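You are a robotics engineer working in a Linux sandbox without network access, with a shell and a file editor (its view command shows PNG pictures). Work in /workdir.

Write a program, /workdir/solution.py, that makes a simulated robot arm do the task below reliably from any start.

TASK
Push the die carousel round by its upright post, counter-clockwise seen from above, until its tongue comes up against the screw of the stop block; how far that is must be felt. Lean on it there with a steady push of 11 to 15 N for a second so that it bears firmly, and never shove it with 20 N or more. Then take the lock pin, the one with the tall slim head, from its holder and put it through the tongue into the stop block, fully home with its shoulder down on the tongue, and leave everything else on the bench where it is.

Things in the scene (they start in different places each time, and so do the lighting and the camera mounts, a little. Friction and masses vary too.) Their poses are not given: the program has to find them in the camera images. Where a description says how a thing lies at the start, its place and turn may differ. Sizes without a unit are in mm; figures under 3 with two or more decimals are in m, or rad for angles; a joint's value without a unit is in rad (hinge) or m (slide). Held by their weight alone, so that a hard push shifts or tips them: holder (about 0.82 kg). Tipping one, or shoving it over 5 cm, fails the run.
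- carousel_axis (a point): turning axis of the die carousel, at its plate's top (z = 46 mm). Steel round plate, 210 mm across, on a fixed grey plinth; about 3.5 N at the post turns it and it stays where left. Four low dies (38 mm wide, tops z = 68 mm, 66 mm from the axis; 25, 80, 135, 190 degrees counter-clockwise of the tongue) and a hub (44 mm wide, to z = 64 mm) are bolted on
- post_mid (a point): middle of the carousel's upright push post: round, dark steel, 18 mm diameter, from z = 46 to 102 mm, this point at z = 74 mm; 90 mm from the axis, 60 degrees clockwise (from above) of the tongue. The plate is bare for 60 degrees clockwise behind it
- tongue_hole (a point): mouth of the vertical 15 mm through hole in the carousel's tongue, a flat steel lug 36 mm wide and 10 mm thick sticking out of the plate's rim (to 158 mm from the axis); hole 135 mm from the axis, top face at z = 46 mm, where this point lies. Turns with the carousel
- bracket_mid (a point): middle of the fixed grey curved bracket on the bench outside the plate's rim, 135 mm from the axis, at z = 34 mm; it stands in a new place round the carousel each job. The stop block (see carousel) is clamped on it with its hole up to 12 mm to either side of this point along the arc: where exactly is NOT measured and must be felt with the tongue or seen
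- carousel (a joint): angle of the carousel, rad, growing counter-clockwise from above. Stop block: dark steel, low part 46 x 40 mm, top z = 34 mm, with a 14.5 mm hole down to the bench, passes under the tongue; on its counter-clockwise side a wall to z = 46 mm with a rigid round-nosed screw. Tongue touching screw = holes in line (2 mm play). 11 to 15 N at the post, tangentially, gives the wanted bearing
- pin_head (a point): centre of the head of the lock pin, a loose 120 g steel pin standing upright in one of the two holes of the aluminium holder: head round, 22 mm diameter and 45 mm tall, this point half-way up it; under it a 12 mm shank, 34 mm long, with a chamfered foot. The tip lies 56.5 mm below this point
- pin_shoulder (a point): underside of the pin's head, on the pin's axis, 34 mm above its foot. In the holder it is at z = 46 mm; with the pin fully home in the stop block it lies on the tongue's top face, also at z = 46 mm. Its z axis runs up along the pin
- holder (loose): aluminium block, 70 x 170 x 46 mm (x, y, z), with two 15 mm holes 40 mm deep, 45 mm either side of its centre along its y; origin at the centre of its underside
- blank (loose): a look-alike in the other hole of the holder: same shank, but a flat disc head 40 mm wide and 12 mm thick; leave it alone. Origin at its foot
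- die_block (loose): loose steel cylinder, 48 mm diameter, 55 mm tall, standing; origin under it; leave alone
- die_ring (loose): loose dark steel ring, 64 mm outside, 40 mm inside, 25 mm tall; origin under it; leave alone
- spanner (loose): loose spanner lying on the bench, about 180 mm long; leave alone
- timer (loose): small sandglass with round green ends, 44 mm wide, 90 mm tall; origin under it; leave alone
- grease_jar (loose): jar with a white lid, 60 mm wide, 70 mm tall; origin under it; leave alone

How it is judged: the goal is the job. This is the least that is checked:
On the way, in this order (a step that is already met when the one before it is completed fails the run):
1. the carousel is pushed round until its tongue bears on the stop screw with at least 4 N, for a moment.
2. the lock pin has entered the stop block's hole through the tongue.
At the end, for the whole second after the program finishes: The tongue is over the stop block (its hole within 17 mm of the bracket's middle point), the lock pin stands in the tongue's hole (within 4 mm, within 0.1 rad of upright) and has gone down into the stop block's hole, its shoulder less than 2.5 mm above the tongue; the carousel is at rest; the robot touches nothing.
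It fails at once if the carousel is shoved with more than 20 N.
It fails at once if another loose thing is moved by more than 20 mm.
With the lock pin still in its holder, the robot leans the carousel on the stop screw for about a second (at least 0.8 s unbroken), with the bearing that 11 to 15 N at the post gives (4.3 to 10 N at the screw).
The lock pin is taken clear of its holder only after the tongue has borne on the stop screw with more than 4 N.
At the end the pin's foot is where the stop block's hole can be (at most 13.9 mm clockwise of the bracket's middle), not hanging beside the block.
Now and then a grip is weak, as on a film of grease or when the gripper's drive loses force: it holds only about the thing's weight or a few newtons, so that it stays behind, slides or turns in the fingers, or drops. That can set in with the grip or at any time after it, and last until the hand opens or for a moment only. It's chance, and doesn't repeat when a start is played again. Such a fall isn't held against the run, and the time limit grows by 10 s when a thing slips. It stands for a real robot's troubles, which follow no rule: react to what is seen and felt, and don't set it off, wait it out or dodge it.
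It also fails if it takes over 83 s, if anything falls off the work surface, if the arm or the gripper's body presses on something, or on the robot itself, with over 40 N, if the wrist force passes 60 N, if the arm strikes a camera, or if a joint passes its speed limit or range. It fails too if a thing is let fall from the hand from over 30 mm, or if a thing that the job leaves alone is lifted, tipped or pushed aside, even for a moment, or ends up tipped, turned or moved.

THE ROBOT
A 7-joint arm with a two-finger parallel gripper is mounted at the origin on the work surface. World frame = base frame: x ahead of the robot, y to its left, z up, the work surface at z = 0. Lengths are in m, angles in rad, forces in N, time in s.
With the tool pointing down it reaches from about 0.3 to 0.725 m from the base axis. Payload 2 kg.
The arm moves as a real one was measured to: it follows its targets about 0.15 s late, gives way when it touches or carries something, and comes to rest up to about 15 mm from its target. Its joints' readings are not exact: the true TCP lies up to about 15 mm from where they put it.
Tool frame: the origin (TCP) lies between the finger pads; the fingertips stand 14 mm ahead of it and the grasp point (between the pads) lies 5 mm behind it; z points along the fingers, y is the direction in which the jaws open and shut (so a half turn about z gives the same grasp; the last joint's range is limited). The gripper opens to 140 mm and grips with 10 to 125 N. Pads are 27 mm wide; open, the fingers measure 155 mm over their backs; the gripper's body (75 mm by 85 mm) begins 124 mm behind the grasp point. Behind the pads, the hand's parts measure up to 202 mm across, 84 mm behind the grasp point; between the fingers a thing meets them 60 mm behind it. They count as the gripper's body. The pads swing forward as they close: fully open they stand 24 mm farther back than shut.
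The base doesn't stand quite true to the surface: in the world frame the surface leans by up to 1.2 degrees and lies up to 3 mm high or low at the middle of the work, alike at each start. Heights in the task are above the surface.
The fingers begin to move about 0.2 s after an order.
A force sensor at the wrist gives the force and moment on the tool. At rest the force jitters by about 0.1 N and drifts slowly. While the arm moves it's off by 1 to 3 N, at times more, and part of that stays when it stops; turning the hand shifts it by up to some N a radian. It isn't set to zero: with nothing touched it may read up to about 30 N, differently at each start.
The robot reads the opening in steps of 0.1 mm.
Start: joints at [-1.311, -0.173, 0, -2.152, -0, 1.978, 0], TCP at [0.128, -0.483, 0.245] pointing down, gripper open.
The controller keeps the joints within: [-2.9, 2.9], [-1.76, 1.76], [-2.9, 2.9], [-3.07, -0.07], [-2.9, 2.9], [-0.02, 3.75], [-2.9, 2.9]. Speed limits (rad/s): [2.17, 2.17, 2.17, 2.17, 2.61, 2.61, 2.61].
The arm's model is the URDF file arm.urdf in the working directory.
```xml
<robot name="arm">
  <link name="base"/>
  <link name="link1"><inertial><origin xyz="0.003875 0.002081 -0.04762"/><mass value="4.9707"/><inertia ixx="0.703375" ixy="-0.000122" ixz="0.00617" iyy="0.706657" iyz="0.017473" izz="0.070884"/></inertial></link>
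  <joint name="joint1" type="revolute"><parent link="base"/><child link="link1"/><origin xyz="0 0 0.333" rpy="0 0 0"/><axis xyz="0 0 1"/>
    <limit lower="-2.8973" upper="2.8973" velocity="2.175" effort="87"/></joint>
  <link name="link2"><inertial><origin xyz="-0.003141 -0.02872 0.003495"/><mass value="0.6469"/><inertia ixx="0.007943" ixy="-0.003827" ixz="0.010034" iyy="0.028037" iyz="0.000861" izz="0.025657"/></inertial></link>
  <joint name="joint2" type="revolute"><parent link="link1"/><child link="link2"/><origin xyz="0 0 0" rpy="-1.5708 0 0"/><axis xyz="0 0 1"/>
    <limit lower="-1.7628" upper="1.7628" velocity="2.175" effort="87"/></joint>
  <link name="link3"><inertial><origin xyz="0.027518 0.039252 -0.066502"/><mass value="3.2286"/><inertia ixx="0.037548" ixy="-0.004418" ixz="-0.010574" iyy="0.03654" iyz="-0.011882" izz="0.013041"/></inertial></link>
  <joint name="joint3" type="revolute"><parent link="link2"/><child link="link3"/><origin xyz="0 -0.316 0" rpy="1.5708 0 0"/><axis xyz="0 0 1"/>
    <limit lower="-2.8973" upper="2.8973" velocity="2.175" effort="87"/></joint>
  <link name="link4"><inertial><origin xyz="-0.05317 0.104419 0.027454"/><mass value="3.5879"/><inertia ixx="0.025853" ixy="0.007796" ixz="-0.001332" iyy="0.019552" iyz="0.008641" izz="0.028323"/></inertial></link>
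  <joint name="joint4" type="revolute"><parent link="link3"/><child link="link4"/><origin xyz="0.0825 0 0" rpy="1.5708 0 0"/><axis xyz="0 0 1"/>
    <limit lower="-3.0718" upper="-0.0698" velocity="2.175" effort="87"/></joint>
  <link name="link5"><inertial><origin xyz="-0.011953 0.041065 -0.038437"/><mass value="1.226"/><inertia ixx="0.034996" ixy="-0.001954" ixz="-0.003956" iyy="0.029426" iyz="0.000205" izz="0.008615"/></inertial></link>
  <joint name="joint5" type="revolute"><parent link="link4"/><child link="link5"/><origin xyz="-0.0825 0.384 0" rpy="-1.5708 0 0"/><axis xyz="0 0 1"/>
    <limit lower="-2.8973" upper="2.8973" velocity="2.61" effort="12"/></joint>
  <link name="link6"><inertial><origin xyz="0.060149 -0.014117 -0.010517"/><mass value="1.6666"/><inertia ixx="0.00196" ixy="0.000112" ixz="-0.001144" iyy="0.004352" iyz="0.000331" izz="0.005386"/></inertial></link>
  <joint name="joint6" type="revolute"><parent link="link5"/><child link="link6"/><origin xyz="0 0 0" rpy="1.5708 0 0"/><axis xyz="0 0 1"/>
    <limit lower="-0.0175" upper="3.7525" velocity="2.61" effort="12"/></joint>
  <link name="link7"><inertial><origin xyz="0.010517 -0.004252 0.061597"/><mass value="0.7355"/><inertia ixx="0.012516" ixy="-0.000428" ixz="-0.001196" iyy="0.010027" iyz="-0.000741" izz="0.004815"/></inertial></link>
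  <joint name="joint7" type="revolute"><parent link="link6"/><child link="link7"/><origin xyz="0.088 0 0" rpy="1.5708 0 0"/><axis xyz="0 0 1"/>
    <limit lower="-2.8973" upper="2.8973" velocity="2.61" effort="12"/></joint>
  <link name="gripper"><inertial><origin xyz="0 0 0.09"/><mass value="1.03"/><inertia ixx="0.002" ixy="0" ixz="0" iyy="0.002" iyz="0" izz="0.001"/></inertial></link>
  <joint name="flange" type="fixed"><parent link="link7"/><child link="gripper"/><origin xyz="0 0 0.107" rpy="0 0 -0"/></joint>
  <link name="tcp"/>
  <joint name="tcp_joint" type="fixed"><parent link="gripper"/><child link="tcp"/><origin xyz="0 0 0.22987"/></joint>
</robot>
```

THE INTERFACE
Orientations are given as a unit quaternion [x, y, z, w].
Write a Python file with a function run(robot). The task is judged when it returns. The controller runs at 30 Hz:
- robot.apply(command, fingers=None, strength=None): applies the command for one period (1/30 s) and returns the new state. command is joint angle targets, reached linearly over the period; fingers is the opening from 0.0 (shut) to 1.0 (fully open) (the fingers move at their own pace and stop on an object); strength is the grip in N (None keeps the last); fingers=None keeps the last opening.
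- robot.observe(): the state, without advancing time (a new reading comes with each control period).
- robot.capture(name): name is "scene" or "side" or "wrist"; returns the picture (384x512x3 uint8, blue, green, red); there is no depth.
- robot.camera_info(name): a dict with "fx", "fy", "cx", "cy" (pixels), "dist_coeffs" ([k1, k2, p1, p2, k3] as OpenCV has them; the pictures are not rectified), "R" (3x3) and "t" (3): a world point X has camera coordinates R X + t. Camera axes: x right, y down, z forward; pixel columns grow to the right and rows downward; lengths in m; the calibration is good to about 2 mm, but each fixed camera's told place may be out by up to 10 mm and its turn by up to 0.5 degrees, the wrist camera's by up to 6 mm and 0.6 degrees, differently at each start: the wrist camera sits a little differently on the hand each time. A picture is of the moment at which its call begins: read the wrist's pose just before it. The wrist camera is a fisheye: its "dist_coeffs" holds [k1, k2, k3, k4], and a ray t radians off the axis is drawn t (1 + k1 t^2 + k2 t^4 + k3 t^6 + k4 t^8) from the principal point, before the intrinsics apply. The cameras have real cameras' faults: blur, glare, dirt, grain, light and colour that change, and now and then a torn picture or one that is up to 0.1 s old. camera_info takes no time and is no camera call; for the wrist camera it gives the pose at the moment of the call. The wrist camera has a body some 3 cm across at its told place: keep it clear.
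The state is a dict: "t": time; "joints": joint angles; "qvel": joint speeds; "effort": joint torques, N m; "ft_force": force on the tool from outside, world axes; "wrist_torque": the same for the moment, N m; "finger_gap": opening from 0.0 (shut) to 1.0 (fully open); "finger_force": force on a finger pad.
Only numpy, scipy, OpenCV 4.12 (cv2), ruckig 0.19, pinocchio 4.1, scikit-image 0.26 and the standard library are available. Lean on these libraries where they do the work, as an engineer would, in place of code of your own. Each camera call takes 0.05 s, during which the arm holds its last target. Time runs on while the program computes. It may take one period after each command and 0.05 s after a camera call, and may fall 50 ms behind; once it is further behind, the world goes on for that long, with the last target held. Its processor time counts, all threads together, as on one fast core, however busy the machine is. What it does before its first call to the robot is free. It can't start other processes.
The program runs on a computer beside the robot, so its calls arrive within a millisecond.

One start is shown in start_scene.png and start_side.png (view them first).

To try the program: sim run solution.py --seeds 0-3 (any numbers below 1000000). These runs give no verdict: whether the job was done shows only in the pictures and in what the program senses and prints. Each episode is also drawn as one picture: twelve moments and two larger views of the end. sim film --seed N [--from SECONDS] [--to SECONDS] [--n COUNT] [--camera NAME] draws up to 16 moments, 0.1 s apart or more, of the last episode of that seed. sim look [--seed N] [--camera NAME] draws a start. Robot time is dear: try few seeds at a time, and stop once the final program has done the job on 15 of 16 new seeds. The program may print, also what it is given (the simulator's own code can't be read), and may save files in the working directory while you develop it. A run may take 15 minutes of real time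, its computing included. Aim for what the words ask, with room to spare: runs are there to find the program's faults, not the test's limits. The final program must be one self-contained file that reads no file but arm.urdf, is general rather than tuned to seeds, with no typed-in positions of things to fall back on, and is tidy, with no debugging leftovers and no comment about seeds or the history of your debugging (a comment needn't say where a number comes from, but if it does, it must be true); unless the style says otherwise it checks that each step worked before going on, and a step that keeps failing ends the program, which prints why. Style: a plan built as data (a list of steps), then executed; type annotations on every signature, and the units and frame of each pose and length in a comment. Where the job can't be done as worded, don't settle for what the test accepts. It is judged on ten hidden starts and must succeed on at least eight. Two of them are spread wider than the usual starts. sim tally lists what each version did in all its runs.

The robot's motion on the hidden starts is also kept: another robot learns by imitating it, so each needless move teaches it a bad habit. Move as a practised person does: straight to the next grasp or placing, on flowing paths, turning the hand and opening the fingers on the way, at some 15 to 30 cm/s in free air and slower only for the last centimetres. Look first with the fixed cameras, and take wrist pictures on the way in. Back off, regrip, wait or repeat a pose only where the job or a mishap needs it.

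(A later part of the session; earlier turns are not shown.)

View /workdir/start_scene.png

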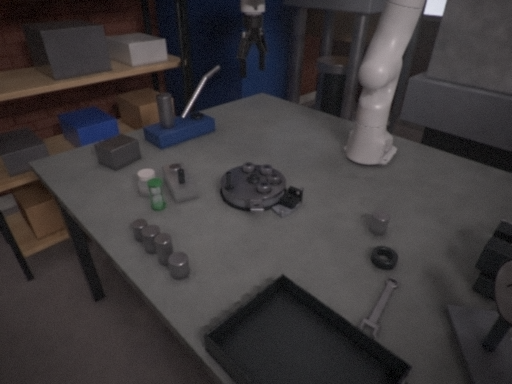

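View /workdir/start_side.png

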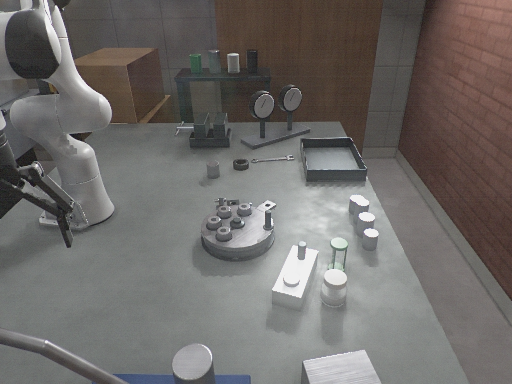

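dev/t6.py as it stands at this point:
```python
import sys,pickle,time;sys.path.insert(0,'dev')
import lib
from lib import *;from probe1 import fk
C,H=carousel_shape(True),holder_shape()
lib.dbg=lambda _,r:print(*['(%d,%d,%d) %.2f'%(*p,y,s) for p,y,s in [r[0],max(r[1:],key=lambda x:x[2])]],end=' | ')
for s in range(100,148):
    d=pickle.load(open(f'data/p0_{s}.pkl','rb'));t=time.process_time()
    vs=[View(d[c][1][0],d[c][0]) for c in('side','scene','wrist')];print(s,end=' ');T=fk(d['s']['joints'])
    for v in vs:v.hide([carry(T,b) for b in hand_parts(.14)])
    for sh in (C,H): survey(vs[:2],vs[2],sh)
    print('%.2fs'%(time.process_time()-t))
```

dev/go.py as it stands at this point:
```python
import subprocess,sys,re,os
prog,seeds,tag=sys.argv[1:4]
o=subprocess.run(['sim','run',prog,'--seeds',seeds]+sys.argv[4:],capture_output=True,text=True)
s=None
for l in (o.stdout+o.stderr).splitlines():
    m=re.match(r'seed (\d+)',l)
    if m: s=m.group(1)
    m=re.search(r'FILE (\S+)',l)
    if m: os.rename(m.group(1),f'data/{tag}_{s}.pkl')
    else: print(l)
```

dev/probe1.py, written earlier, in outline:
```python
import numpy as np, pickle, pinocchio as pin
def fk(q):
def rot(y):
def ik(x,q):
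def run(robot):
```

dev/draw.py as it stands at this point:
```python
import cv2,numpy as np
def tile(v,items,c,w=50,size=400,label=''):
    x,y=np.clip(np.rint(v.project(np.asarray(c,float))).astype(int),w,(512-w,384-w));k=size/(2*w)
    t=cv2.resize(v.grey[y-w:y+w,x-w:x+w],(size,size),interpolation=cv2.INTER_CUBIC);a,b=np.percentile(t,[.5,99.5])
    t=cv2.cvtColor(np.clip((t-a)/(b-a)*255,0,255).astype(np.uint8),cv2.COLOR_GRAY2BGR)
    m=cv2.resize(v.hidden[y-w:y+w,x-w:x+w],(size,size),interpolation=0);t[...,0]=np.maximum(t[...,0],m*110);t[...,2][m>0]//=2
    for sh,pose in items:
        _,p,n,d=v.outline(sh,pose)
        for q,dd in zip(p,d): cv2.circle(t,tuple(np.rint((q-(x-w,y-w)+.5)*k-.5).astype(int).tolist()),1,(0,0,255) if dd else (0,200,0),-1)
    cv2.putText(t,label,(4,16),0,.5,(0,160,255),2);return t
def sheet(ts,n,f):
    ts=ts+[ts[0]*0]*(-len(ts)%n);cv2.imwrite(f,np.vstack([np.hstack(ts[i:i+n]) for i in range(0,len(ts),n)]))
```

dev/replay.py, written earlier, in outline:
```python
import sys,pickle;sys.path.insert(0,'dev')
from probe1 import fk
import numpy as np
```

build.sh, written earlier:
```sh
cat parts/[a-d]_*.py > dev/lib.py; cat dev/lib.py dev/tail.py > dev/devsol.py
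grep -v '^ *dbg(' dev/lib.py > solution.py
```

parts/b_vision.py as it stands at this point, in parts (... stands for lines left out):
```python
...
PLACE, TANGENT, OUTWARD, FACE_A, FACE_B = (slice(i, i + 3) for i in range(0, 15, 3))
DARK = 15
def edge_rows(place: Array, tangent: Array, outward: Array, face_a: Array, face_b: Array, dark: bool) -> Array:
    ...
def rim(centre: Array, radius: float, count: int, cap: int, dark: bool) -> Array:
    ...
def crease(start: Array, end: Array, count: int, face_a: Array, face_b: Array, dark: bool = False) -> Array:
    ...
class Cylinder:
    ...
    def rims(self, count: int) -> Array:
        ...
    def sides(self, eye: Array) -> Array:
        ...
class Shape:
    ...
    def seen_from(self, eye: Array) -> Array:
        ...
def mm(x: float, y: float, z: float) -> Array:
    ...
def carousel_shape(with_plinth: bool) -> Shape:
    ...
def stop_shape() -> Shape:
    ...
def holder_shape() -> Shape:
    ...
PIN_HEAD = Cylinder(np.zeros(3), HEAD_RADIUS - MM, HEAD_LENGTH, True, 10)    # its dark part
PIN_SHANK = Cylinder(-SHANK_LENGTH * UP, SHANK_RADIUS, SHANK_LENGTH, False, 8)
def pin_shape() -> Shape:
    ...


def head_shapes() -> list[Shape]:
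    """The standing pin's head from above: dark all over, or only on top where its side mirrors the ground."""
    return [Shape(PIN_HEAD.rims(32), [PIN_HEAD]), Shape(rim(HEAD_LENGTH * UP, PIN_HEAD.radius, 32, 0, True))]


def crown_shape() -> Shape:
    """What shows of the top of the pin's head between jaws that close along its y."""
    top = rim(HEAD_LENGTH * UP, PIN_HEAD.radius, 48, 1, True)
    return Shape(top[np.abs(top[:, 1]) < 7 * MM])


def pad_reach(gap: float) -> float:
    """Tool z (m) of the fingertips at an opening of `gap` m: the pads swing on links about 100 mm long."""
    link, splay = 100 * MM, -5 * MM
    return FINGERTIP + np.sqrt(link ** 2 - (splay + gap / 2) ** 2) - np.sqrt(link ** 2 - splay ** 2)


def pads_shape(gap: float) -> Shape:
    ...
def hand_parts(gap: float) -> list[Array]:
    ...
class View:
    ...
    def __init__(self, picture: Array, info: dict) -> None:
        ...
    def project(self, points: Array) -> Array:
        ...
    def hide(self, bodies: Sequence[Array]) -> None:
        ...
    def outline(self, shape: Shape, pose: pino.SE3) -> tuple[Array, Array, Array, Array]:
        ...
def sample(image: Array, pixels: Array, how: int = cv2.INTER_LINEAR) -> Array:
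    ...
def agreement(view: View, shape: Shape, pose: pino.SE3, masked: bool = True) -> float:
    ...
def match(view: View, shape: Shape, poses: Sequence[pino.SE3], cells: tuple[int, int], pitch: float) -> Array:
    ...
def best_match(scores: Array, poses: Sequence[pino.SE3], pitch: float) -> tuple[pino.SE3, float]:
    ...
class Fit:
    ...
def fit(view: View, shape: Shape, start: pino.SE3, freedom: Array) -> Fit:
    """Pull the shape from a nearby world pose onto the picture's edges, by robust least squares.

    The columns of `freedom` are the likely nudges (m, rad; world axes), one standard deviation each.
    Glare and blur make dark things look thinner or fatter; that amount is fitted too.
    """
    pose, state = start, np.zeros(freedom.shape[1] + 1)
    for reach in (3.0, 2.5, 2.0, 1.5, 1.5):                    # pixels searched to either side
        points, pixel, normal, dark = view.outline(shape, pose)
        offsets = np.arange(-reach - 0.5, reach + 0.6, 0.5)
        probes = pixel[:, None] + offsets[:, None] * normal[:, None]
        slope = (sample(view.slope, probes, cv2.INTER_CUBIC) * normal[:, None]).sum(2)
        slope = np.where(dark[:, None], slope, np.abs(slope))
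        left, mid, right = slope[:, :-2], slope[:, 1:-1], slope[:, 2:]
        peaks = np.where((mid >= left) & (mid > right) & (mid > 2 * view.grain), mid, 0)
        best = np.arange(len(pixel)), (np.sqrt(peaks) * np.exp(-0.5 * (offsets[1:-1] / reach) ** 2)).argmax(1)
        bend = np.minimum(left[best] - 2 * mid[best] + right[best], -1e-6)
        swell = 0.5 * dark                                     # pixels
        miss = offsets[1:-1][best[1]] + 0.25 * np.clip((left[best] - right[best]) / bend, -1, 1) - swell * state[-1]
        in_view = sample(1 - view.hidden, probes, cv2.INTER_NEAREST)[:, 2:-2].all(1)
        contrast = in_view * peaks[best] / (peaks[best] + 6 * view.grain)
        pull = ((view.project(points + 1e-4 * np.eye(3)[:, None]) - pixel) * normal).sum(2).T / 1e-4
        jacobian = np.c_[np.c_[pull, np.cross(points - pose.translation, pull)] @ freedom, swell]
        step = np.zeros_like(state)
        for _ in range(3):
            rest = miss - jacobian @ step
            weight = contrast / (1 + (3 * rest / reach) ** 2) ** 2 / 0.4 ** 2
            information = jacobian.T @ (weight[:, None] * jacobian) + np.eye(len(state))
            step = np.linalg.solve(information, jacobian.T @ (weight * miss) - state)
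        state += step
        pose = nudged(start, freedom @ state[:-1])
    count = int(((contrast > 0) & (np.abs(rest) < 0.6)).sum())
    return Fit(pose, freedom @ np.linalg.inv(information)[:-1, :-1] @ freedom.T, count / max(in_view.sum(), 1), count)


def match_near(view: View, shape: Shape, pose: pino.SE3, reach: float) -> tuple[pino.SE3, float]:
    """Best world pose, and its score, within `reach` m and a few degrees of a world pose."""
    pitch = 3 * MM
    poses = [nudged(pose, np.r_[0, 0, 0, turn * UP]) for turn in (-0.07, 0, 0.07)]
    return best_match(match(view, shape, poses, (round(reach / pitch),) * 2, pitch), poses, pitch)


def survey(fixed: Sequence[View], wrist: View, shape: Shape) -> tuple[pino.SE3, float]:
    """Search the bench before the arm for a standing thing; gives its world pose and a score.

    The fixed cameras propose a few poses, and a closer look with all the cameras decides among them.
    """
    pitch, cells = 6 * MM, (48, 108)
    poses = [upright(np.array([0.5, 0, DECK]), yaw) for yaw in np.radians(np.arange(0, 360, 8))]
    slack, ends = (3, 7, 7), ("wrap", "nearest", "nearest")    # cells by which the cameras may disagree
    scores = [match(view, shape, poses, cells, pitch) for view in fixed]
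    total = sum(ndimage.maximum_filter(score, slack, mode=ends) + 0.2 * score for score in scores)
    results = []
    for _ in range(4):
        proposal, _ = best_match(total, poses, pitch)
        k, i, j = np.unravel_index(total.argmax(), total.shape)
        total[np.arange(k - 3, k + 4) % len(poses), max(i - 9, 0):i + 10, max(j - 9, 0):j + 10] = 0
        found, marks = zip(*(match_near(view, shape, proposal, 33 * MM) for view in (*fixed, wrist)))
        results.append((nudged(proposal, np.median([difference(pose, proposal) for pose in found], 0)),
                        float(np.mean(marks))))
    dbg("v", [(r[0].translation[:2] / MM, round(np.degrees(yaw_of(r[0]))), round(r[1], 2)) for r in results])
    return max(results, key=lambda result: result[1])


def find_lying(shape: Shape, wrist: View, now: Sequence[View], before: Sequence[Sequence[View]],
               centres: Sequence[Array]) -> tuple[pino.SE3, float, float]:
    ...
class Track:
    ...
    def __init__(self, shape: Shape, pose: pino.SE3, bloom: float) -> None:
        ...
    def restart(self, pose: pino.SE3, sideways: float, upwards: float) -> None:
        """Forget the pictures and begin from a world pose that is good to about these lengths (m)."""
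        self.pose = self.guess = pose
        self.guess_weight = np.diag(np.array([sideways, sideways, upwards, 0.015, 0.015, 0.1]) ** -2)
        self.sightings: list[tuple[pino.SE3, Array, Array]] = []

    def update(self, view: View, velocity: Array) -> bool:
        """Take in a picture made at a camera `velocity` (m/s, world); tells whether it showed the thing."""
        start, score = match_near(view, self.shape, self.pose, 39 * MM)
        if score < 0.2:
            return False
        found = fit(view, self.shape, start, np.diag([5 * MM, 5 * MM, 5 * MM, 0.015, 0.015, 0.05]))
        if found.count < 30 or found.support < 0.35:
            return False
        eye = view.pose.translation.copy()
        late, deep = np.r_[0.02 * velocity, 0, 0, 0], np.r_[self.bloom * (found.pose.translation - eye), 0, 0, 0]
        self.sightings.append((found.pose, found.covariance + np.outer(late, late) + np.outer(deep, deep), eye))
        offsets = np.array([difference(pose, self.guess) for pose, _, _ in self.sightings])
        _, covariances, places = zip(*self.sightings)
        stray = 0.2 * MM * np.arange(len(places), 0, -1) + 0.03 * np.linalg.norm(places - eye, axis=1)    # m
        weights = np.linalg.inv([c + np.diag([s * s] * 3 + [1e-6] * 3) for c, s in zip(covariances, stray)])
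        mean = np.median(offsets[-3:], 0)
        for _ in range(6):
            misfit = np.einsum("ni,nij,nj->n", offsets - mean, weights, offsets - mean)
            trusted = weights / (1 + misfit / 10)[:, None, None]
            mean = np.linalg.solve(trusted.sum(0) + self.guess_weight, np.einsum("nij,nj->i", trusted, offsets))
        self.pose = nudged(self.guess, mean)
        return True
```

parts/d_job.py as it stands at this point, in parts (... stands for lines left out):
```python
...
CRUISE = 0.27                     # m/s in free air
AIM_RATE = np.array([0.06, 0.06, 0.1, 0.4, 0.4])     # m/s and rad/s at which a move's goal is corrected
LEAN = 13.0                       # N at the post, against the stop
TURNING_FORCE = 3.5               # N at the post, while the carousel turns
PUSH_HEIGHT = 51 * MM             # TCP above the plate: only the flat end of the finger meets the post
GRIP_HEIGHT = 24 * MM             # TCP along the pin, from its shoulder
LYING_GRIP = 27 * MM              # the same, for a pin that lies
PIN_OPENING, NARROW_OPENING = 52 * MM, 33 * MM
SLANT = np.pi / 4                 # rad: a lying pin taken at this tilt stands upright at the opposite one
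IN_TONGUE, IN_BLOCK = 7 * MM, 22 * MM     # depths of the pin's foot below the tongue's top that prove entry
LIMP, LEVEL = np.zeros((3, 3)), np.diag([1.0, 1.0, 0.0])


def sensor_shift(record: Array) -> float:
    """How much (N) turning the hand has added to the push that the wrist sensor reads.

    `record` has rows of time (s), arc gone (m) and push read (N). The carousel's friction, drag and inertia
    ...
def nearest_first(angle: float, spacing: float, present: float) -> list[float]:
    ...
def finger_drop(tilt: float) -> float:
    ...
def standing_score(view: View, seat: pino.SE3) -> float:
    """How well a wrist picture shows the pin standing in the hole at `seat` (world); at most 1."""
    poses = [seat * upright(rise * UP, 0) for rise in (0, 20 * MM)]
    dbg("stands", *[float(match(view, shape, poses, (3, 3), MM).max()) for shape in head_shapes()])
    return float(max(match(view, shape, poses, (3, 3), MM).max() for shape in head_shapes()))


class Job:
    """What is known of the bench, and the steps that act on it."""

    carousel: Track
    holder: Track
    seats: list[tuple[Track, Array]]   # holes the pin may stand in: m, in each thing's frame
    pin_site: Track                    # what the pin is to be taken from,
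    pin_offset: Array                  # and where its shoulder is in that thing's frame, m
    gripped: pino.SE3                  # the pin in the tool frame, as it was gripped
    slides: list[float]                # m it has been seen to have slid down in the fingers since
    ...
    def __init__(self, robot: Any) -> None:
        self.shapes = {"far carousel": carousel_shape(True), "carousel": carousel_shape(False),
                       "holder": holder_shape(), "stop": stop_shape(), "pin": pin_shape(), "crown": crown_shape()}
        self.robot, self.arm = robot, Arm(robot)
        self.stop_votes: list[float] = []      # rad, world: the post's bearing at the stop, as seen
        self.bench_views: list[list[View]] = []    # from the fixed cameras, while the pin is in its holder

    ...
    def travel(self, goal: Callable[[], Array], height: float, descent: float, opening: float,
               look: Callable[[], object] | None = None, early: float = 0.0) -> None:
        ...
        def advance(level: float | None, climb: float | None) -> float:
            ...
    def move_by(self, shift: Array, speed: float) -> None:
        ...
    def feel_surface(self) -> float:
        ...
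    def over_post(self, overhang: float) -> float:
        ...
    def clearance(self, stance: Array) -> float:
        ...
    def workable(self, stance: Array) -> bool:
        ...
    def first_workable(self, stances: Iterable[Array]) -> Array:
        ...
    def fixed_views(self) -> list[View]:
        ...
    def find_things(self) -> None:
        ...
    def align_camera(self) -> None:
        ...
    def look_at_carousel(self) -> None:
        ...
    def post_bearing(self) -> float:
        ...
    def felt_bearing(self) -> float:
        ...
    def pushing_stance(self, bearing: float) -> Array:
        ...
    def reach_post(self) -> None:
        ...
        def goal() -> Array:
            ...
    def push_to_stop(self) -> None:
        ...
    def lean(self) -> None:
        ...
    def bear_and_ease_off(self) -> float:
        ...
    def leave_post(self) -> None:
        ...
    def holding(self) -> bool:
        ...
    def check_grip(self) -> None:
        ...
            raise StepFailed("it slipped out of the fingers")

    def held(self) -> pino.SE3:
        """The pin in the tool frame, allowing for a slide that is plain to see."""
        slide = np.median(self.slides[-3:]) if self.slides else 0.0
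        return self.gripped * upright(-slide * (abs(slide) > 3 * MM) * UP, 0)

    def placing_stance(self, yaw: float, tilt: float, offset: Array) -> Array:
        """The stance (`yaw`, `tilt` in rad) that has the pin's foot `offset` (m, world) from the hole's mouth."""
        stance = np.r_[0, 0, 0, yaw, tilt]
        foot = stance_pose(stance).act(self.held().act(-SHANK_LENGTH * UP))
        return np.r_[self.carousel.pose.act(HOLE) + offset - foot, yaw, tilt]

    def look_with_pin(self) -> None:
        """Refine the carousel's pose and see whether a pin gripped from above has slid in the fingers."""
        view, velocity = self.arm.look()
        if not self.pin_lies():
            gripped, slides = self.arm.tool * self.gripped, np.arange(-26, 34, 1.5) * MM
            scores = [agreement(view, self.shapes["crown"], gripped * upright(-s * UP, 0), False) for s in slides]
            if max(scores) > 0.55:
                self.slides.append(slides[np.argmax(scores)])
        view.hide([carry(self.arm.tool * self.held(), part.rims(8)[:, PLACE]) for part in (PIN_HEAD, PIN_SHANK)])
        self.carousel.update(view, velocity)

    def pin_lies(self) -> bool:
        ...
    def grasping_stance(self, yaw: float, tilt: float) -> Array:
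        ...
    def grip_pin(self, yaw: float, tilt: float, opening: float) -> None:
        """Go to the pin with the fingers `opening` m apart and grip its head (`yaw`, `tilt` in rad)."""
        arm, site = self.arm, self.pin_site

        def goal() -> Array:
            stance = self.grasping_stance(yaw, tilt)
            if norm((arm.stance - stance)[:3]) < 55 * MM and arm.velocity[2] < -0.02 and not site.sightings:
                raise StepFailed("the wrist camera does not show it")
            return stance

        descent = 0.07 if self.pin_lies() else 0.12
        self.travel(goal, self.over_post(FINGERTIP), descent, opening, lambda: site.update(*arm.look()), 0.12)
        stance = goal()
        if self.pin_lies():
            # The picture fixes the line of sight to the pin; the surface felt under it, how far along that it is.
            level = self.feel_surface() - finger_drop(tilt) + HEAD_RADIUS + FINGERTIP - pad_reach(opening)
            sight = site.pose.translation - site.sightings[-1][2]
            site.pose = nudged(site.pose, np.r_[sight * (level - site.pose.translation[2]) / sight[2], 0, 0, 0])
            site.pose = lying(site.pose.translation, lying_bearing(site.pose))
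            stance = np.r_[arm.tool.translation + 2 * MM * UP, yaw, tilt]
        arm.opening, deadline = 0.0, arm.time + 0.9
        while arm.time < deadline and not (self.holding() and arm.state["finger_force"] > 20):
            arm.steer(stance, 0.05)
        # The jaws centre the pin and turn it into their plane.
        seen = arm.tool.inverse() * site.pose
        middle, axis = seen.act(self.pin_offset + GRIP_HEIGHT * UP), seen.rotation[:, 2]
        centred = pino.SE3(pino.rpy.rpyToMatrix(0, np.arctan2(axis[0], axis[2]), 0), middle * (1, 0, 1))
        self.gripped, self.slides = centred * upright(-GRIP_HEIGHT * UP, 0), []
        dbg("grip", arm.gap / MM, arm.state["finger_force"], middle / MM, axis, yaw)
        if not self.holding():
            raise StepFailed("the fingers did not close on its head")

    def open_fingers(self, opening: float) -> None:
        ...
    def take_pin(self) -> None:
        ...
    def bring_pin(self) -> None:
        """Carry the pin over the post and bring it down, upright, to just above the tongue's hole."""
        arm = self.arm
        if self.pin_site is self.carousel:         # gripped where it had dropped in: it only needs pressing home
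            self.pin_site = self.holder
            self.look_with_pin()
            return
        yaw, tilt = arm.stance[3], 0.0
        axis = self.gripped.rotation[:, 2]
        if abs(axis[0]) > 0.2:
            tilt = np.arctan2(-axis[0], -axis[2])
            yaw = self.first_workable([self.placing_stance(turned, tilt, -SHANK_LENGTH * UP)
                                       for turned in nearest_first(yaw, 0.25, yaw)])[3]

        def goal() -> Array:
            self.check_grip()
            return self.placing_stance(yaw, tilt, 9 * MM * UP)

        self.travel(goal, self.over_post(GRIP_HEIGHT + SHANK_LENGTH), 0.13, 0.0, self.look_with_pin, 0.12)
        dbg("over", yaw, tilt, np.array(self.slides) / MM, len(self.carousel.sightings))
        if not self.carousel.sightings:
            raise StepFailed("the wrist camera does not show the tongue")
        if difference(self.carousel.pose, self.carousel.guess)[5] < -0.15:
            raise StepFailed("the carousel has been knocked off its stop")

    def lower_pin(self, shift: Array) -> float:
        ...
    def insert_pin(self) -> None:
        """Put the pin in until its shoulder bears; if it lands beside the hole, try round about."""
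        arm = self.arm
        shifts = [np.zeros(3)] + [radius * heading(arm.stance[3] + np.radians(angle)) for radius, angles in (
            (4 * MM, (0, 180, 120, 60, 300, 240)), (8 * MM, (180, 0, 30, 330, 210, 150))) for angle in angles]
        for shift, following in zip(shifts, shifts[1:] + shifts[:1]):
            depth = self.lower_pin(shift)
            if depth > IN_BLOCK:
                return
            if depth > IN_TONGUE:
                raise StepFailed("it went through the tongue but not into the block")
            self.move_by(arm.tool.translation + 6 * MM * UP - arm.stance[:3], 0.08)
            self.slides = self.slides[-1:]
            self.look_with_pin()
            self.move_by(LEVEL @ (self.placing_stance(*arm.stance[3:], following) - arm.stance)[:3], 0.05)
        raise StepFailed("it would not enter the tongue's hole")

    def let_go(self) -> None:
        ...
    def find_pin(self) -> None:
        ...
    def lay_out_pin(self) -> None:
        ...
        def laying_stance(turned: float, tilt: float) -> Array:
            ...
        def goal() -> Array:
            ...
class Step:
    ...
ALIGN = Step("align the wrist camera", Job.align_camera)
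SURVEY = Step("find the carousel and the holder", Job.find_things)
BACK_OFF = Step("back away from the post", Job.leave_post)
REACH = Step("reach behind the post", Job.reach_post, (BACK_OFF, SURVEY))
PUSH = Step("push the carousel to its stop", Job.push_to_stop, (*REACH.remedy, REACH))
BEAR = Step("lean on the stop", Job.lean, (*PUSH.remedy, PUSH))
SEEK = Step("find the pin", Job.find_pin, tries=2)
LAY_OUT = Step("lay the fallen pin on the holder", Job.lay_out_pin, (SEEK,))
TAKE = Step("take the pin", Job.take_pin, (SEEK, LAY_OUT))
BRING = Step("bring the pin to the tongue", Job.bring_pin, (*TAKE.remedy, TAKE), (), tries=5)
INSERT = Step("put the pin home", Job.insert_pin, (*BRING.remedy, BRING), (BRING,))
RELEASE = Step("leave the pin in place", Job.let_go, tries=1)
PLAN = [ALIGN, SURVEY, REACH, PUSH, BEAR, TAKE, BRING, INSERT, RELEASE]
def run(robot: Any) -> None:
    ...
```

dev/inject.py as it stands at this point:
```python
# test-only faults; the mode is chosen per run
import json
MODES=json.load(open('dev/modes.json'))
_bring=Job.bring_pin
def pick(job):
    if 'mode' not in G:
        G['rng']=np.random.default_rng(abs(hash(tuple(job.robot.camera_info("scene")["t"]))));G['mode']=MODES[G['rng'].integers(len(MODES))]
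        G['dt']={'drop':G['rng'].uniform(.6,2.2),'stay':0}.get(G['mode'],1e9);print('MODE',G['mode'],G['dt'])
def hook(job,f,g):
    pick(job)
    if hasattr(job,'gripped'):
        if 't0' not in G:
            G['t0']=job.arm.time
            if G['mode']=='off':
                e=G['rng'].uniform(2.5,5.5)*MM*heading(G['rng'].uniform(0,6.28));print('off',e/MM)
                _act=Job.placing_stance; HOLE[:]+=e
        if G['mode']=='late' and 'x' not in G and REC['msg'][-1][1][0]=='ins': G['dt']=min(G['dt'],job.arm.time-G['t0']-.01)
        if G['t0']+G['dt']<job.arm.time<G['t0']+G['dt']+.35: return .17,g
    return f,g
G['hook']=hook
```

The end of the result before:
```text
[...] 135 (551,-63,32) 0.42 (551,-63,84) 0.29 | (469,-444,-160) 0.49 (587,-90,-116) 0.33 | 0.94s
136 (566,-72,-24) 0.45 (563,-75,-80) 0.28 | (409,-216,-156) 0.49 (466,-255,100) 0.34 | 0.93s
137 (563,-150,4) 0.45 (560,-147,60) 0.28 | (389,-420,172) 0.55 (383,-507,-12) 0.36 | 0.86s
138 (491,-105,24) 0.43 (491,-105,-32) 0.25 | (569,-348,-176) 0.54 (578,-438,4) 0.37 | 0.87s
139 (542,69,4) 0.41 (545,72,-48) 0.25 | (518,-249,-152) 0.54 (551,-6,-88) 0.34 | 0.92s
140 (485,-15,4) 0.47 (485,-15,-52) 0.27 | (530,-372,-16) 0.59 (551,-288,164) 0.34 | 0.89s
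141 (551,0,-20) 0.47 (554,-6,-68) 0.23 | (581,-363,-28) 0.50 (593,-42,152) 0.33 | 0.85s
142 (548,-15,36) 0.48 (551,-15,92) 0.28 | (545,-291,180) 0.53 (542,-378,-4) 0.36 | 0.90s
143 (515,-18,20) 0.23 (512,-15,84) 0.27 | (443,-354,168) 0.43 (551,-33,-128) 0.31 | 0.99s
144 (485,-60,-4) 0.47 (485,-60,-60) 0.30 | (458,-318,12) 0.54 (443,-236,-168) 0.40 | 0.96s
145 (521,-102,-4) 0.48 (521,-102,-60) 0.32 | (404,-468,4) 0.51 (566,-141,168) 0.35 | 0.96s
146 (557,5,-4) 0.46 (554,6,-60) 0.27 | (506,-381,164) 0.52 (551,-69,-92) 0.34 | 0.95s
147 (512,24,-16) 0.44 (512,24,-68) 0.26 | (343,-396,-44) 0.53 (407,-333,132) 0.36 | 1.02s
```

```bash
cd /workdir; python3 - <<'E'
def rep(s,a,b): assert a in s,a; return s.replace(a,b)
p='parts/b_vision.py';s=open(p).read()
s=rep(s,"pose: pino.SE3, reach: float) -> tuple","pose: pino.SE3, reach: float, swing: float) -> tuple")
s=rep(s,"and a few degrees of","and `swing` rad of")
s=rep(s,"for turn in (-0.07, 0, 0.07)]","for turn in np.arange(-swing, swing + 0.01, 0.07)]")
s=rep(s,"proposal, 33 * MM)","proposal, 33 * MM, 0.14)");s=rep(s,"self.pose, 39 * MM)","self.pose, 39 * MM, 0.07 if self.sightings else 0.14)")
s=rep(s,"proposal, _ = best_match(total","proposal, rough = best_match(total")
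s=rep(s,"total = sum(ndimage.maximum_filter(score, slack, mode=ends) + 0.2 * score for score in scores)","total = sum(0.85 * ndimage.maximum_filter(score, slack, mode=ends) + 0.15 * score for score in scores) / len(fixed)")
s=rep(s,"float(np.mean(marks))","float(np.mean([rough, *marks]))")
s=rep(s,"    for _ in range(4):\n        proposal","    for _ in range(3):\n        proposal")
open(p,'w').write(s)
E
sh dev/build.sh; OMP_NUM_THREADS=1 python3 dev/t6.py | awk '{printf "%s %.2f %.2f %s\n",$1,$3-$5,$8-$10,$12}' | sort -k2 -n | column -c 160; python3 dev/go.py dev/devsol.py 124-131 r | grep -vE "mount|survey|printed|drawn"
```

```text
seed 124: ran (31.52 s, 0.92 s of it while the program computed)
  peaks (forces smoothed over 0.04 s; joint_speed as a share of its limit): {'wrist_N': 18.26, 'joint_speed': 0.38}
    4.44 stop [62.221 62.821 61.892 61.871 62.007]
    6.88 felt 61.504 0.790 3.813 -0.363
    9.28 lean 13.227 [-12.254   5.068   0.807] [-7.946  6.556 -2.485]
    12.44 grip 19.320 58.871 [-0.076 -0.489  1.051] [ 0.013  0.002 -1.   ] 1.164
    15.68 over 1.164 0.000 [ -2. -26.] 5
    20.07 lowered [ 1.442  1.221 21.81 ] [4.965 3.946 7.173] 59.327
    20.1 s: could not put the pin home: it went through the tongue but not into the block.
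    22.2 s: could not bring the pin to the tongue: the hand met something on its way.
    24.02 over 1.164 0.000 [ -2.  -26.   32.5 -21.5  26.5  28.   25.  -20.   28. ] 14
    26.2 s: could not put the pin home: its shoulder met nothing.
    27.69 over 1.164 0.000 [ -2.  -26.   32.5 -21.5  26.5  28.   25.  -20.   28.   28.   28.   28.   28. ] 18
    29.8 s: could not put the pin home: its shoulder met nothing.
    No tries are left for this step: giving up.
seed 125: ran (21.87 s, 1.16 s of it while the program computed)
  peaks (forces smoothed over 0.04 s; joint_speed as a share of its limit): {'wrist_N': 13.28, 'joint_speed': 0.38}
    3.71 stop [72.434 72.147 72.807 70.921 73.018]
    6.34 felt 72.517 -0.131 4.183 0.120
    8.61 lean 13.301 [-3.037 12.983  0.366] [ 0.291 10.777 -1.037]
    11.06 grip 19.550 58.884 [-0.004 -0.434  0.85 ] [ 0.018 -0.016 -1.   ] 0.198
    11.7 s: could not bring the pin to the tongue: it slipped out of the fingers.
    12.47 lying [ 0.553 -0.009  0.056] [0. 1. 0.] 0.422 0.323
    12.47 stands 0.813 0.771
    14.27 grip 19.550 58.845 [-0.287 -0.278  0.683] [ 0.024 -0.014 -1.   ] 0.198
    17.07 over 0.198 0.000 [-0.5 -0.5 -0.5 -0.5 -0.5 -0.5] 6
    19.13 lowered [ 0.481 -1.522 37.018] [-1.56   0.263  6.136] 59.299
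    20.28 stands 0.765 0.782
    20.3 s: the carousel is on its stop and the lock pin is home.
seed 126: ran (18.98 s, 0.85 s of it while the program computed)
  peaks (forces smoothed over 0.04 s; joint_speed as a share of its limit): {'wrist_N': 13.26, 'joint_speed': 0.39}
    3.62 stop [74.066 73.871 72.894 74.102 74.231]
    6.26 felt 73.079 1.550 3.886 -0.036
    8.56 lean 13.171 [-0.181 13.174 -0.663] [ 2.071 10.53   2.37 ]
    11.22 grip 19.435 58.951 [-0.613 -0.083  0.885] [ 0.028  0.012 -1.   ] 0.038
    14.39 over 0.038 0.000 [-2. -2. -2. -2. -2. -2.] 6
    16.29 lowered [ 1.175 -0.157 34.197] [-1.654  0.362  5.362] 59.292
    17.44 stands 0.798 0.699
    17.4 s: the carousel is on its stop and the lock pin is home.
seed 127: ran (18.8 s, 0.9 s of it while the program computed)
  peaks (forces smoothed over 0.04 s; joint_speed as a share of its limit): {'wrist_N': 13.25, 'joint_speed': 0.38}
    4.01 stop [71.504 71.801 71.105 70.926 71.865]
    6.64 felt 71.229 0.431 4.462 0.301
    9.01 lean 13.469 [-11.283   7.436   0.278] [-5.845  8.603 -1.044]
    11.61 grip 19.435 58.661 [-0.44  -0.51   1.154] [ 0.024 -0.011 -1.   ] 0.961
    14.38 over 0.961 0.000 [-2.  -2.  -3.5 -3.5 -3.5 -3.5] 6
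    16.14 lowered [ 0.413 -0.244 31.691] [-1.32   0.42   4.957] 34.152
    17.26 stands 0.754 0.483
    17.3 s: the carousel is on its stop and the lock pin is home.
seed 128: ran (19.8 s, 0.97 s of it while the program computed)
  peaks (forces smoothed over 0.04 s; joint_speed as a share of its limit): {'wrist_N': 13.18, 'joint_speed': 0.39}
    4.16 stop [79.136 78.089 77.94  77.991 77.978]
    6.92 felt 78.331 -0.533 4.617 0.329
    9.26 lean 13.394 [-9.883  9.062  0.233] [-5.704  8.561 -1.349]
    12.12 grip 19.550 58.726 [-0.556 -0.427  1.013] [ 0.02  -0.012 -1.   ] 0.832
    15.22 over 0.832 0.000 [-3.5 -2.  -2.  -3.5 -3.5 -2. ] 6
    17.12 lowered [-0.013 -0.348 33.329] [-1.185  0.093  6.298] 59.369
    18.24 stands 0.735 0.663
    18.2 s: the carousel is on its stop and the lock pin is home.
seed 129: ran (18.81 s, 1.01 s of it while the program computed)
  peaks (forces smoothed over 0.04 s; joint_speed as a share of its limit): {'wrist_N': 13.6, 'joint_speed': 0.39}
    3.63 stop [92.03  91.957 90.886 90.991 91.058]
    6.43 felt 90.606 0.709 3.608 -0.345
    8.77 lean 13.927 [-6.223 12.463  0.302] [-2.141 11.972  0.384]
    11.30 grip 19.550 58.731 [-0.301 -0.31   0.769] [ 0.013  0.    -1.   ] 0.465
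    14.20 over 0.465 0.000 [-2. -2. -2. -2. -2. -2.] 6
    16.07 lowered [ 1.13  -0.981 34.777] [-1.985  1.118  6.812] 60.420
    17.25 stands 0.543 0.740
    17.2 s: the carousel is on its stop and the lock pin is home.
seed 130: ran (17.93 s, 0.9 s of it while the program computed)
  peaks (forces smoothed over 0.04 s; joint_speed as a share of its limit): {'wrist_N': 13.59, 'joint_speed': 0.39}
    3.36 stop [74.959 74.932 73.98  74.048 74.076]
    5.99 felt 73.638 0.689 3.641 -0.042
    8.29 lean 13.799 [-2.622 13.587 -0.062] [ 2.519 10.451  1.087]
    10.72 grip 19.550 58.716 [-0.237 -0.611  0.762] [ 0.013  0.001 -1.   ] 0.164
    13.46 over 0.164 0.000 [-3.5 -3.5 -3.5 -3.5 -3.5 -3.5] 6
    15.19 lowered [ 0.105 -0.254 32.251] [-1.399  0.557  6.495] 60.129
    16.38 stands 0.776 0.765
    16.4 s: the carousel is on its stop and the lock pin is home.
seed 131: ran (20.17 s, 0.91 s of it while the program computed)
  peaks (forces smoothed over 0.04 s; joint_speed as a share of its limit): {'wrist_N': 13.04, 'joint_speed': 0.39}
    3.97 stop [74.873 74.834 75.03  75.104 75.201]
    6.63 felt 74.840 0.297 3.382 -0.776
    8.90 lean 12.954 [-4.629 12.145  0.474] [ 2.091 10.686 -1.068]
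    12.03 grip 19.435 58.724 [-0.654 -0.484  0.742] [ 0.015 -0.005 -1.   ] 0.331
    15.47 over 0.331 0.000 [-0.5 -2.  -2.  -2.  -2.  -2. ] 6
    17.43 lowered [-0.352 -0.983 35.928] [-0.648  0.49   5.737] 60.206
    18.62 stands 0.577 0.791
    18.6 s: the carousel is on its stop and the lock pin is home.
8 run
bash: column: command not found
```

```bash
cd /workdir; cat > dev/h2.py <<'E'
import sys,pickle;sys.path.insert(0,'dev')
from lib import *;from probe1 import fk;from draw import *
ts=[];cr=crown_shape()
for sd in sys.argv[1:]:
    d=pickle.load(open(f'data/r_{sd}.pkl','rb'));mt=pino.SE3(d['mount']);tg,g=[(t,a) for t,a in d['msg'] if a[0]=='grip'][-1]
    gr=pino.SE3(pino.rpy.rpyToMatrix(0,np.arctan2(g[4][0],g[4][2]),0),g[3]*MM*(1,0,1))*upright(-GRIP_HEIGHT*UP,0)
    for n,st,ci,im in [p for p in d['pics'] if p[0]=='wrist' and p[1]['t']>tg-.8][:14]:
        v=View(im,ci);T=fk(st['joints']);v.pose=T*mt*T.inverse()*v.pose;S=np.arange(-26,34,1.5)
        a=np.array([agreement(v,cr,T*gr*upright(-s*MM*UP,0),False) for s in S])
        ts.append(tile(v,[(cr,T*gr)],T.translation,24,270,'%.1f %d %.2f at0 %.2f'%(st['t'],S[a.argmax()],a.max(),a[15:20].max())))
sheet(ts,7,'pics/w.png')
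E
python3 dev/h2.py 124; OMP_NUM_THREADS=1 python3 dev/t6.py | awk '{printf "%s %.2f %.2f %s\n",$1,$3-$5,$8-$10,$12}' > /tmp/m; sort -k2 -n /tmp/m | head -3; sort -k3 -n /tmp/m | head -3
```

View /workdir/pics/w.png

```text
143 0.07 0.09 0.84s
128 0.12 0.17 0.76s
135 0.13 0.12 0.79s
143 0.07 0.09 0.84s
127 0.17 0.11 0.73s
104 0.17 0.12 0.69s
```

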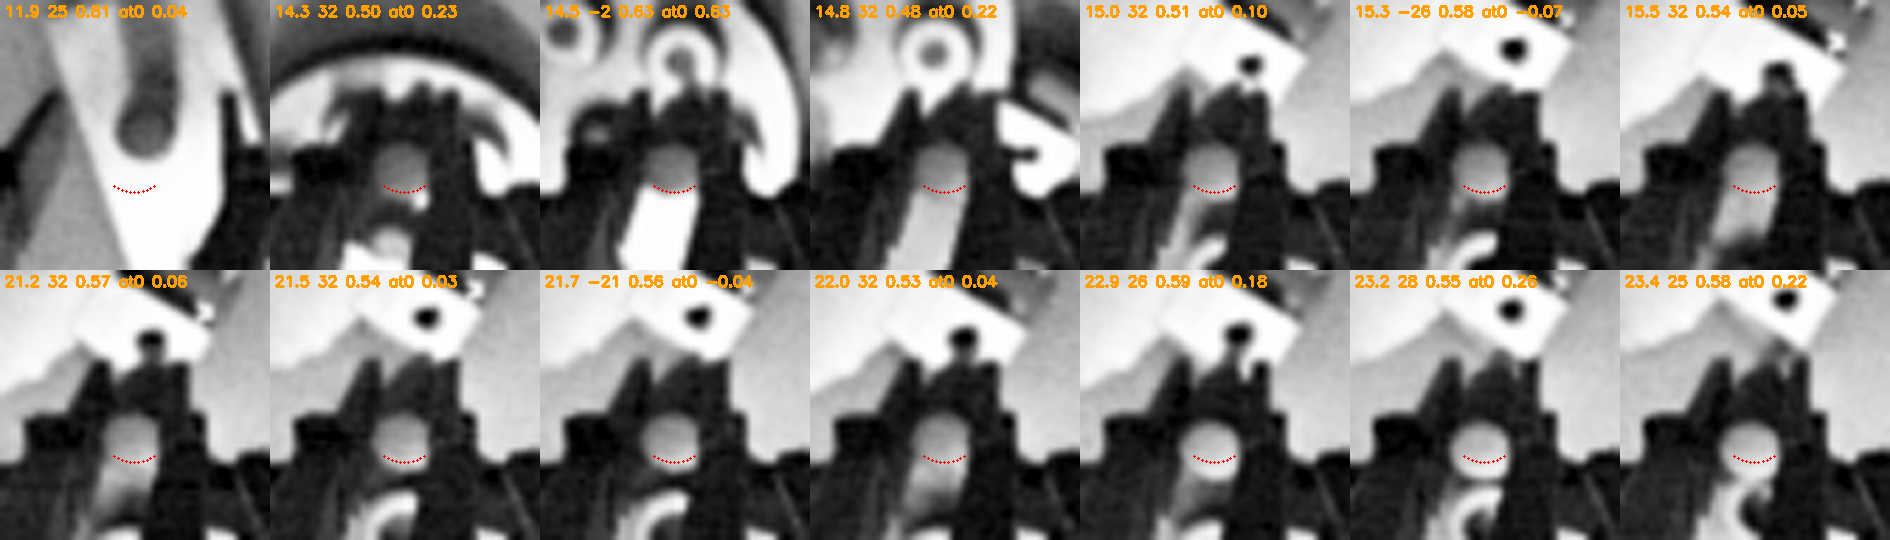

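```bash
cd /workdir; cat > dev/h3.py <<'E'
import sys,pickle,os;sys.path.insert(0,'dev')
from lib import *;from probe1 import fk
top=rim(HEAD_LENGTH*UP,9.5*MM,48,0,True);top=top[np.abs(top[:,1])<7*MM];arcs=[Shape(top[top[:,0]*s>0]) for s in(1,-1)]
for sd in [*range(1,8),*range(22,29),*range(124,132)]:
    d=pickle.load(open(f'data/r_{sd}.pkl','rb'));mt=pino.SE3(d['mount']);tg,g=[(t,a) for t,a in d['msg'] if a[0]=='grip'][0 if sd in(27,28) else -1]
    gr=pino.SE3(pino.rpy.rpyToMatrix(0,np.arctan2(g[4][0],g[4][2]),0),g[3]*MM*(1,0,1))*upright(-GRIP_HEIGHT*UP,0);print('%3d'%sd,end=' ');A=[]
    for n,st,ci,im in [p for p in d['pics'] if p[0]=='wrist' and p[1]['t']>tg and p[1]['finger_force']>1][:7]:
        v=View(im,ci);T=fk(st['joints']);v.pose=T*mt*T.inverse()*v.pose;S=np.arange(-27,34,1.5)
        a=np.array([[abs(agreement(v,c,T*gr*upright(-s*MM*UP,0),False)) for c in arcs] for s in S]).mean(1);A.append(a)
    for k in(3,5,7):
        a=np.mean(A[:k][-5:],0);b=S[a.argmax()];print('| %5.1f %.2f other %.2f at0 %.2f'%(b,a.max(),a[abs(S-b)>9].max(),a[abs(S)<2].max()),end=' ')
    print()
E
python3 dev/h3.py
```

```text
  1 |  -3.0 0.57 other 0.46 at0 0.54 |  -3.0 0.57 other 0.46 at0 0.55 |  -3.0 0.59 other 0.46 at0 0.57 
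  2 |   0.0 0.69 other 0.31 at0 0.69 |   0.0 0.69 other 0.28 at0 0.69 |   0.0 0.68 other 0.26 at0 0.68 
  3 |   0.0 0.71 other 0.33 at0 0.71 |   0.0 0.72 other 0.33 at0 0.72 |   0.0 0.72 other 0.31 at0 0.72 
  4 |  -1.5 0.69 other 0.37 at0 0.69 |  -1.5 0.69 other 0.34 at0 0.69 |  -1.5 0.70 other 0.30 at0 0.70 
  5 |  -1.5 0.60 other 0.40 at0 0.60 |  -1.5 0.53 other 0.40 at0 0.53 |  -1.5 0.41 other 0.38 at0 0.41 
  6 |  -1.5 0.57 other 0.27 at0 0.57 |  -1.5 0.60 other 0.30 at0 0.60 |  -1.5 0.61 other 0.32 at0 0.61 
  7 |   0.0 0.61 other 0.31 at0 0.61 |   0.0 0.64 other 0.31 at0 0.64 |   0.0 0.66 other 0.30 at0 0.66 
 22 |  -1.5 0.61 other 0.36 at0 0.61 |  -1.5 0.64 other 0.38 at0 0.64 |  -1.5 0.68 other 0.39 at0 0.68 
 23 |   1.5 0.69 other 0.49 at0 0.69 |   1.5 0.70 other 0.48 at0 0.70 |   1.5 0.69 other 0.45 at0 0.69 
 24 |   1.5 0.71 other 0.59 at0 0.71 |   0.0 0.71 other 0.59 at0 0.71 |   0.0 0.70 other 0.52 at0 0.70 
 25 |   3.0 0.56 other 0.52 at0 0.53 |   3.0 0.57 other 0.46 at0 0.55 |   3.0 0.57 other 0.41 at0 0.55 
 26 |  33.0 0.43 other 0.40 at0 0.36 |  -3.0 0.45 other 0.44 at0 0.42 |  -4.5 0.55 other 0.47 at0 0.51 
 27 |  -3.0 0.58 other 0.38 at0 0.58 |  -3.0 0.61 other 0.40 at0 0.60 |  -3.0 0.62 other 0.39 at0 0.62 
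 28 |  -3.0 0.44 other 0.30 at0 0.44 |  -3.0 0.47 other 0.30 at0 0.46 |  -3.0 0.45 other 0.28 at0 0.44 
124 |  33.0 0.57 other 0.50 at0 0.33 |  -7.5 0.57 other 0.55 at0 0.39 |  33.0 0.56 other 0.53 at0 0.39 
125 |   0.0 0.74 other 0.37 at0 0.74 |   0.0 0.74 other 0.36 at0 0.74 |   0.0 0.75 other 0.36 at0 0.75 
126 |  -3.0 0.70 other 0.43 at0 0.68 |  -3.0 0.68 other 0.40 at0 0.65 |  -3.0 0.66 other 0.40 at0 0.64 
127 |  -4.5 0.69 other 0.61 at0 0.64 |  -4.5 0.67 other 0.59 at0 0.62 |  -4.5 0.64 other 0.58 at0 0.59 
128 |  -1.5 0.66 other 0.36 at0 0.66 |  -1.5 0.67 other 0.39 at0 0.67 |  -3.0 0.67 other 0.40 at0 0.67 
129 |  -1.5 0.66 other 0.37 at0 0.66 |  -1.5 0.67 other 0.37 at0 0.67 |  -1.5 0.67 other 0.37 at0 0.67 
130 |  -3.0 0.66 other 0.43 at0 0.66 |  -3.0 0.67 other 0.42 at0 0.66 |  -3.0 0.67 other 0.42 at0 0.67 
131 |  -1.5 0.68 other 0.27 at0 0.68 |  -1.5 0.68 other 0.27 at0 0.68 |  -1.5 0.67 other 0.27 at0 0.67
```

```bash
cd /workdir; python3 - <<'E'
def between(s,a,b,new): i=s.index(a);j=s.index(b,i) if b else len(s);return s[:i]+new+s[j:]
def rep(s,a,b): assert a in s,a; return s.replace(a,b)
p='parts/b_vision.py';s=open(p).read()
s=between(s,"def crown_shape","def pad_reach",'''def crown_shape(side: int) -> Shape:
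    """The arc on one `side` (1 or -1) of the pin's top that shows between jaws closing along its y."""
    top = rim(HEAD_LENGTH * UP, 9.5 * MM, 48, 0, True)
    return Shape(top[top[:, 0] * side > 6.5 * MM])


''')
open(p,'w').write(s)
p='parts/d_job.py';s=open(p).read()
s=rep(s,' "crown": crown_shape()}','\n                       "near arc": crown_shape(1), "far arc": crown_shape(-1)}')
s=between(s,"    slides: list[float]","    unloaded:","    slide_scores: list[Array]          # for each picture since, how well each of SLIDES fits it\n")
s=rep(s,"LIMP, LEVEL =","SLIDES = np.arange(-27, 34, 1.5) * MM     # how far the pin may have slid down in the fingers\nLIMP, LEVEL =")
s=between(s,"        slide = np.median","    def placing_stance",'''        if len(self.slide_scores) < 3:
            return self.gripped
        scores = np.mean(self.slide_scores[-5:], 0)
        slide, best = SLIDES[scores.argmax()], scores.max()
        rival, unmoved = scores[np.abs(SLIDES - slide) > 9 * MM].max(), scores[np.abs(SLIDES) < 2 * MM].max()
        plain = best > max(0.55, rival + 0.15, unmoved + 0.1)
        return self.gripped * upright(-slide * UP, 0) if plain else self.gripped

''')
s=between(s,"            gripped, slides = self.arm.tool","        view.hide([carry(self.arm.tool * self.held()",'''            poses = [self.arm.tool * self.gripped * upright(-slide * UP, 0) for slide in SLIDES]
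            self.slide_scores.append(np.abs([[agreement(view, self.shapes[arc], pose, masked=False) for pose in poses]
                                             for arc in ("near arc", "far arc")]).mean(0))
''')
s=rep(s,"self.gripped, self.slides =","self.gripped, self.slide_scores =")
s=rep(s,"            self.slides = self.slides[-1:]\n","")
s=rep(s,"np.array(self.slides) / MM","SLIDES[np.mean(self.slide_scores[-5:] or [SLIDES], 0).argmax()] / MM, (self.held().translation - self.gripped.translation)[2] / MM")
s=rep(s,"""            self.pin_site = self.holder
            self.look_with_pin()
""","""            self.pin_site = self.holder
            for _ in range(3):
                self.look_with_pin()
""")
s=rep(s,"""                raise StepFailed("it went through""","""                self.open_fingers(PIN_OPENING)     # the holes are in line by now, so a jammed pin can drop
                raise StepFailed("it went through""")
open(p,'w').write(s)
s=open('dev/inject.py').read()
s=rep(s,"        if G['mode']=='late'","""        if G['mode']=='back' and REC['msg'][-1][1][0]=='ins' and REC['msg'][-1][1][1][2]>3.5 and 'x' not in G:
            G['x']=1;a=job.arm;on=job.carousel.pose.rotation[:,1]
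            for i in range(24): a.glide(-.016*on,firm=LIMP)
            for i in range(10): a.glide(.012*on,firm=LIMP)
            print('pushed back',(job.carousel.pose.act(HOLE)-a.tool.translation)@on/MM)
        if G['mode']=='late'""")
s+='''
_gp=Job.grip_pin
def gp(job,*a):
    _gp(job,*a)
    if G['mode'].startswith('slide') and 'x' not in G:
        G['x']=1;job.open_fingers(.035);job.move_by(.018*UP,.1);job.arm.opening=0
        for i in range(15): job.arm.command()
        if G['mode']=='slideblind': Job.held=lambda self:self.gripped
Job.grip_pin=gp
'''
open('dev/inject.py','w').write(s)
E
sh dev/build.sh; cat > dev/v2.py <<'E'
from replay import *
S=[2,3,4,5,6,7,22,23,125,126,128,129,130,131]
variant([],S,True);variant([("sideways, upwards, 0.015","sideways, max(upwards,.003), 0.015")],S,True)
E
OMP_NUM_THREADS=1 python3 dev/v2.py
for m in "slide 30" "slideblind 31" "back 124"; do set -- $m; echo "[\"$1\"]" > dev/modes.json;  python3 dev/go.py dev/injsol.py $2 r | grep -vE "mount|stop \[|survey|printed|drawn"; done
```

```text
[]
[[ -0.0   1.8   0.3   0.8   1.0   2.5   1.2   1.0   0.7  -0.2   0.8  -0.2   0.3   1.1]
 [ -0.7  -1.4  -1.1  -0.9  -1.0  -0.5  -0.5  -0.8  -1.4  -0.1  -0.1  -1.3  -0.2  -0.7]
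 [ -0.4   1.9  -0.3   1.0   1.6   3.4   1.8  -1.4   3.0   0.2   2.8   0.8   1.7   1.9]
 [  0.4   0.7   0.5   1.1   1.3  -0.4  -0.7  -0.1   0.0  -0.4  -0.1  -0.2  -0.6  -0.4]
 [ 45.3  44.9  44.9  44.3  44.8  45.5  46.4  47.9  44.3  47.3  44.1  44.3  45.2  45.9]
 [ 44.2  44.6  43.9  45.2  44.9  47.1  45.9  44.0  46.4  45.7  45.8  43.6  45.6  46.2]] [  0.8  -0.8   1.3] [  0.7   0.4   1.3]
[('sideways, upwards, 0.015', 'sideways, max(upwards,.003), 0.015')]
[[ -0.1   1.6   0.2   0.7   0.9   2.3   0.9   0.5   0.6  -0.3   0.7  -0.3   0.3   0.9]
 [ -0.7  -1.4  -1.1  -0.9  -1.0  -0.5  -0.5  -0.8  -1.4  -0.1  -0.1  -1.3  -0.2  -0.7]
 [ -0.6   1.4  -1.0   0.6   0.7   2.7   1.1  -2.9   2.4  -0.6   2.3   0.4   1.5   1.4]
 [  0.4   0.7   0.6   1.0   1.1  -0.4  -0.7  -0.0  -0.1  -0.5  -0.3  -0.2  -0.7  -0.4]
 [ 45.5  45.4  45.6  44.6  45.6  46.2  47.1  49.5  44.8  48.1  44.7  44.7  45.5  46.4]
 [ 44.2  44.6  43.9  45.2  44.9  47.1  45.9  44.0  46.4  45.7  45.8  43.6  45.6  46.2]] [  0.6  -0.8   0.7] [  0.7   0.4   1.5]
seed 30: ran (24.94 s, 1.21 s of it while the program computed)
  peaks (forces smoothed over 0.04 s; joint_speed as a share of its limit): {'wrist_N': 13.25, 'joint_speed': 0.38}
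    MODE slide 1000000000.0
    5.83 felt 51.459 -0.497 4.286 0.401
    8.19 lean 13.438 [-0.311 13.446  0.328] [ 3.328 12.524  0.59 ]
    10.66 grip 19.435 59.213 [-0.172 -0.081  0.988] [-0.001 -0.012 -1.   ] 0.000
    14.82 over 0.000 0.000 13.500 0.000 6
    19.09 lowered [ 3.139 -3.851 16.735] [ 5.873 -3.635  5.155] 60.063
    19.4 s: could not put the pin home: it went through the tongue but not into the block.
    20.41 lying [0.551 0.042 0.057] [0. 1. 0.] 0.875 0.086
    20.41 stands 0.679 0.504
    21.97 grip 19.435 58.963 [-0.584 -0.323  0.49 ] [ 0.011 -0.016 -1.   ] 0.000
    22.25 lowered [ 0.46   0.413 34.823] [-0.593 -0.319  4.43 ] 59.860
    23.33 stands 0.704 0.612
    23.3 s: the carousel is on its stop and the lock pin is home.
1 run
seed 31: ran (26.98 s, 1.22 s of it while the program computed)
  peaks (forces smoothed over 0.04 s; joint_speed as a share of its limit): {'wrist_N': 13.24, 'joint_speed': 0.41}
    MODE slideblind 1000000000.0
    6.58 felt 62.865 0.181 4.038 0.058
    8.92 lean 13.138 [ 1.082 13.149 -0.235] [3.679 9.684 0.836]
    12.05 grip 19.435 58.952 [-0.565  0.153  0.529] [ 0.007 -0.003 -1.   ] -0.113
    16.85 over -0.113 0.000 15.000 0.000 6
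    21.05 lowered [ 3.24  -2.501 18.273] [ 4.875 -5.117  5.433] 59.974
    21.3 s: could not put the pin home: it went through the tongue but not into the block.
    22.37 lying [0.491 0.225 0.057] [0.259 0.966 0.   ] 0.656 0.298
    22.37 stands 0.542 0.797
    23.92 grip 19.320 59.160 [-0.332  0.153  0.734] [-0.002 -0.    -1.   ] -0.113
    24.23 lowered [-0.295  0.201 34.889] [-1.199 -0.362  5.038] 59.538
    25.38 stands 0.533 0.749
    25.4 s: the carousel is on its stop and the lock pin is home.
1 run
seed 124: ran (21.89 s, 0.82 s of it while the program computed)
  peaks (forces smoothed over 0.04 s; joint_speed as a share of its limit): {'wrist_N': 13.25, 'joint_speed': 0.38}
    MODE back 1000000000.0
    6.72 felt 61.307 0.842 3.865 -0.323
    9.05 lean 13.058 [-12.244   4.717   1.086] [-8.492  7.578 -2.136]
    12.22 grip 19.320 58.853 [-0.331 -0.539  0.97 ] [ 0.008  0.003 -1.   ] 1.139
    15.45 over 1.139 0.000 33.000 0.000 5
    pushed back 10.110059483046985
    19.15 lowered [ 0.89  -0.633 35.611] [-0.202 -0.522  4.356] 59.908
    20.33 stands 0.653 0.399
    20.3 s: the carousel is on its stop and the lock pin is home.
1 run
```

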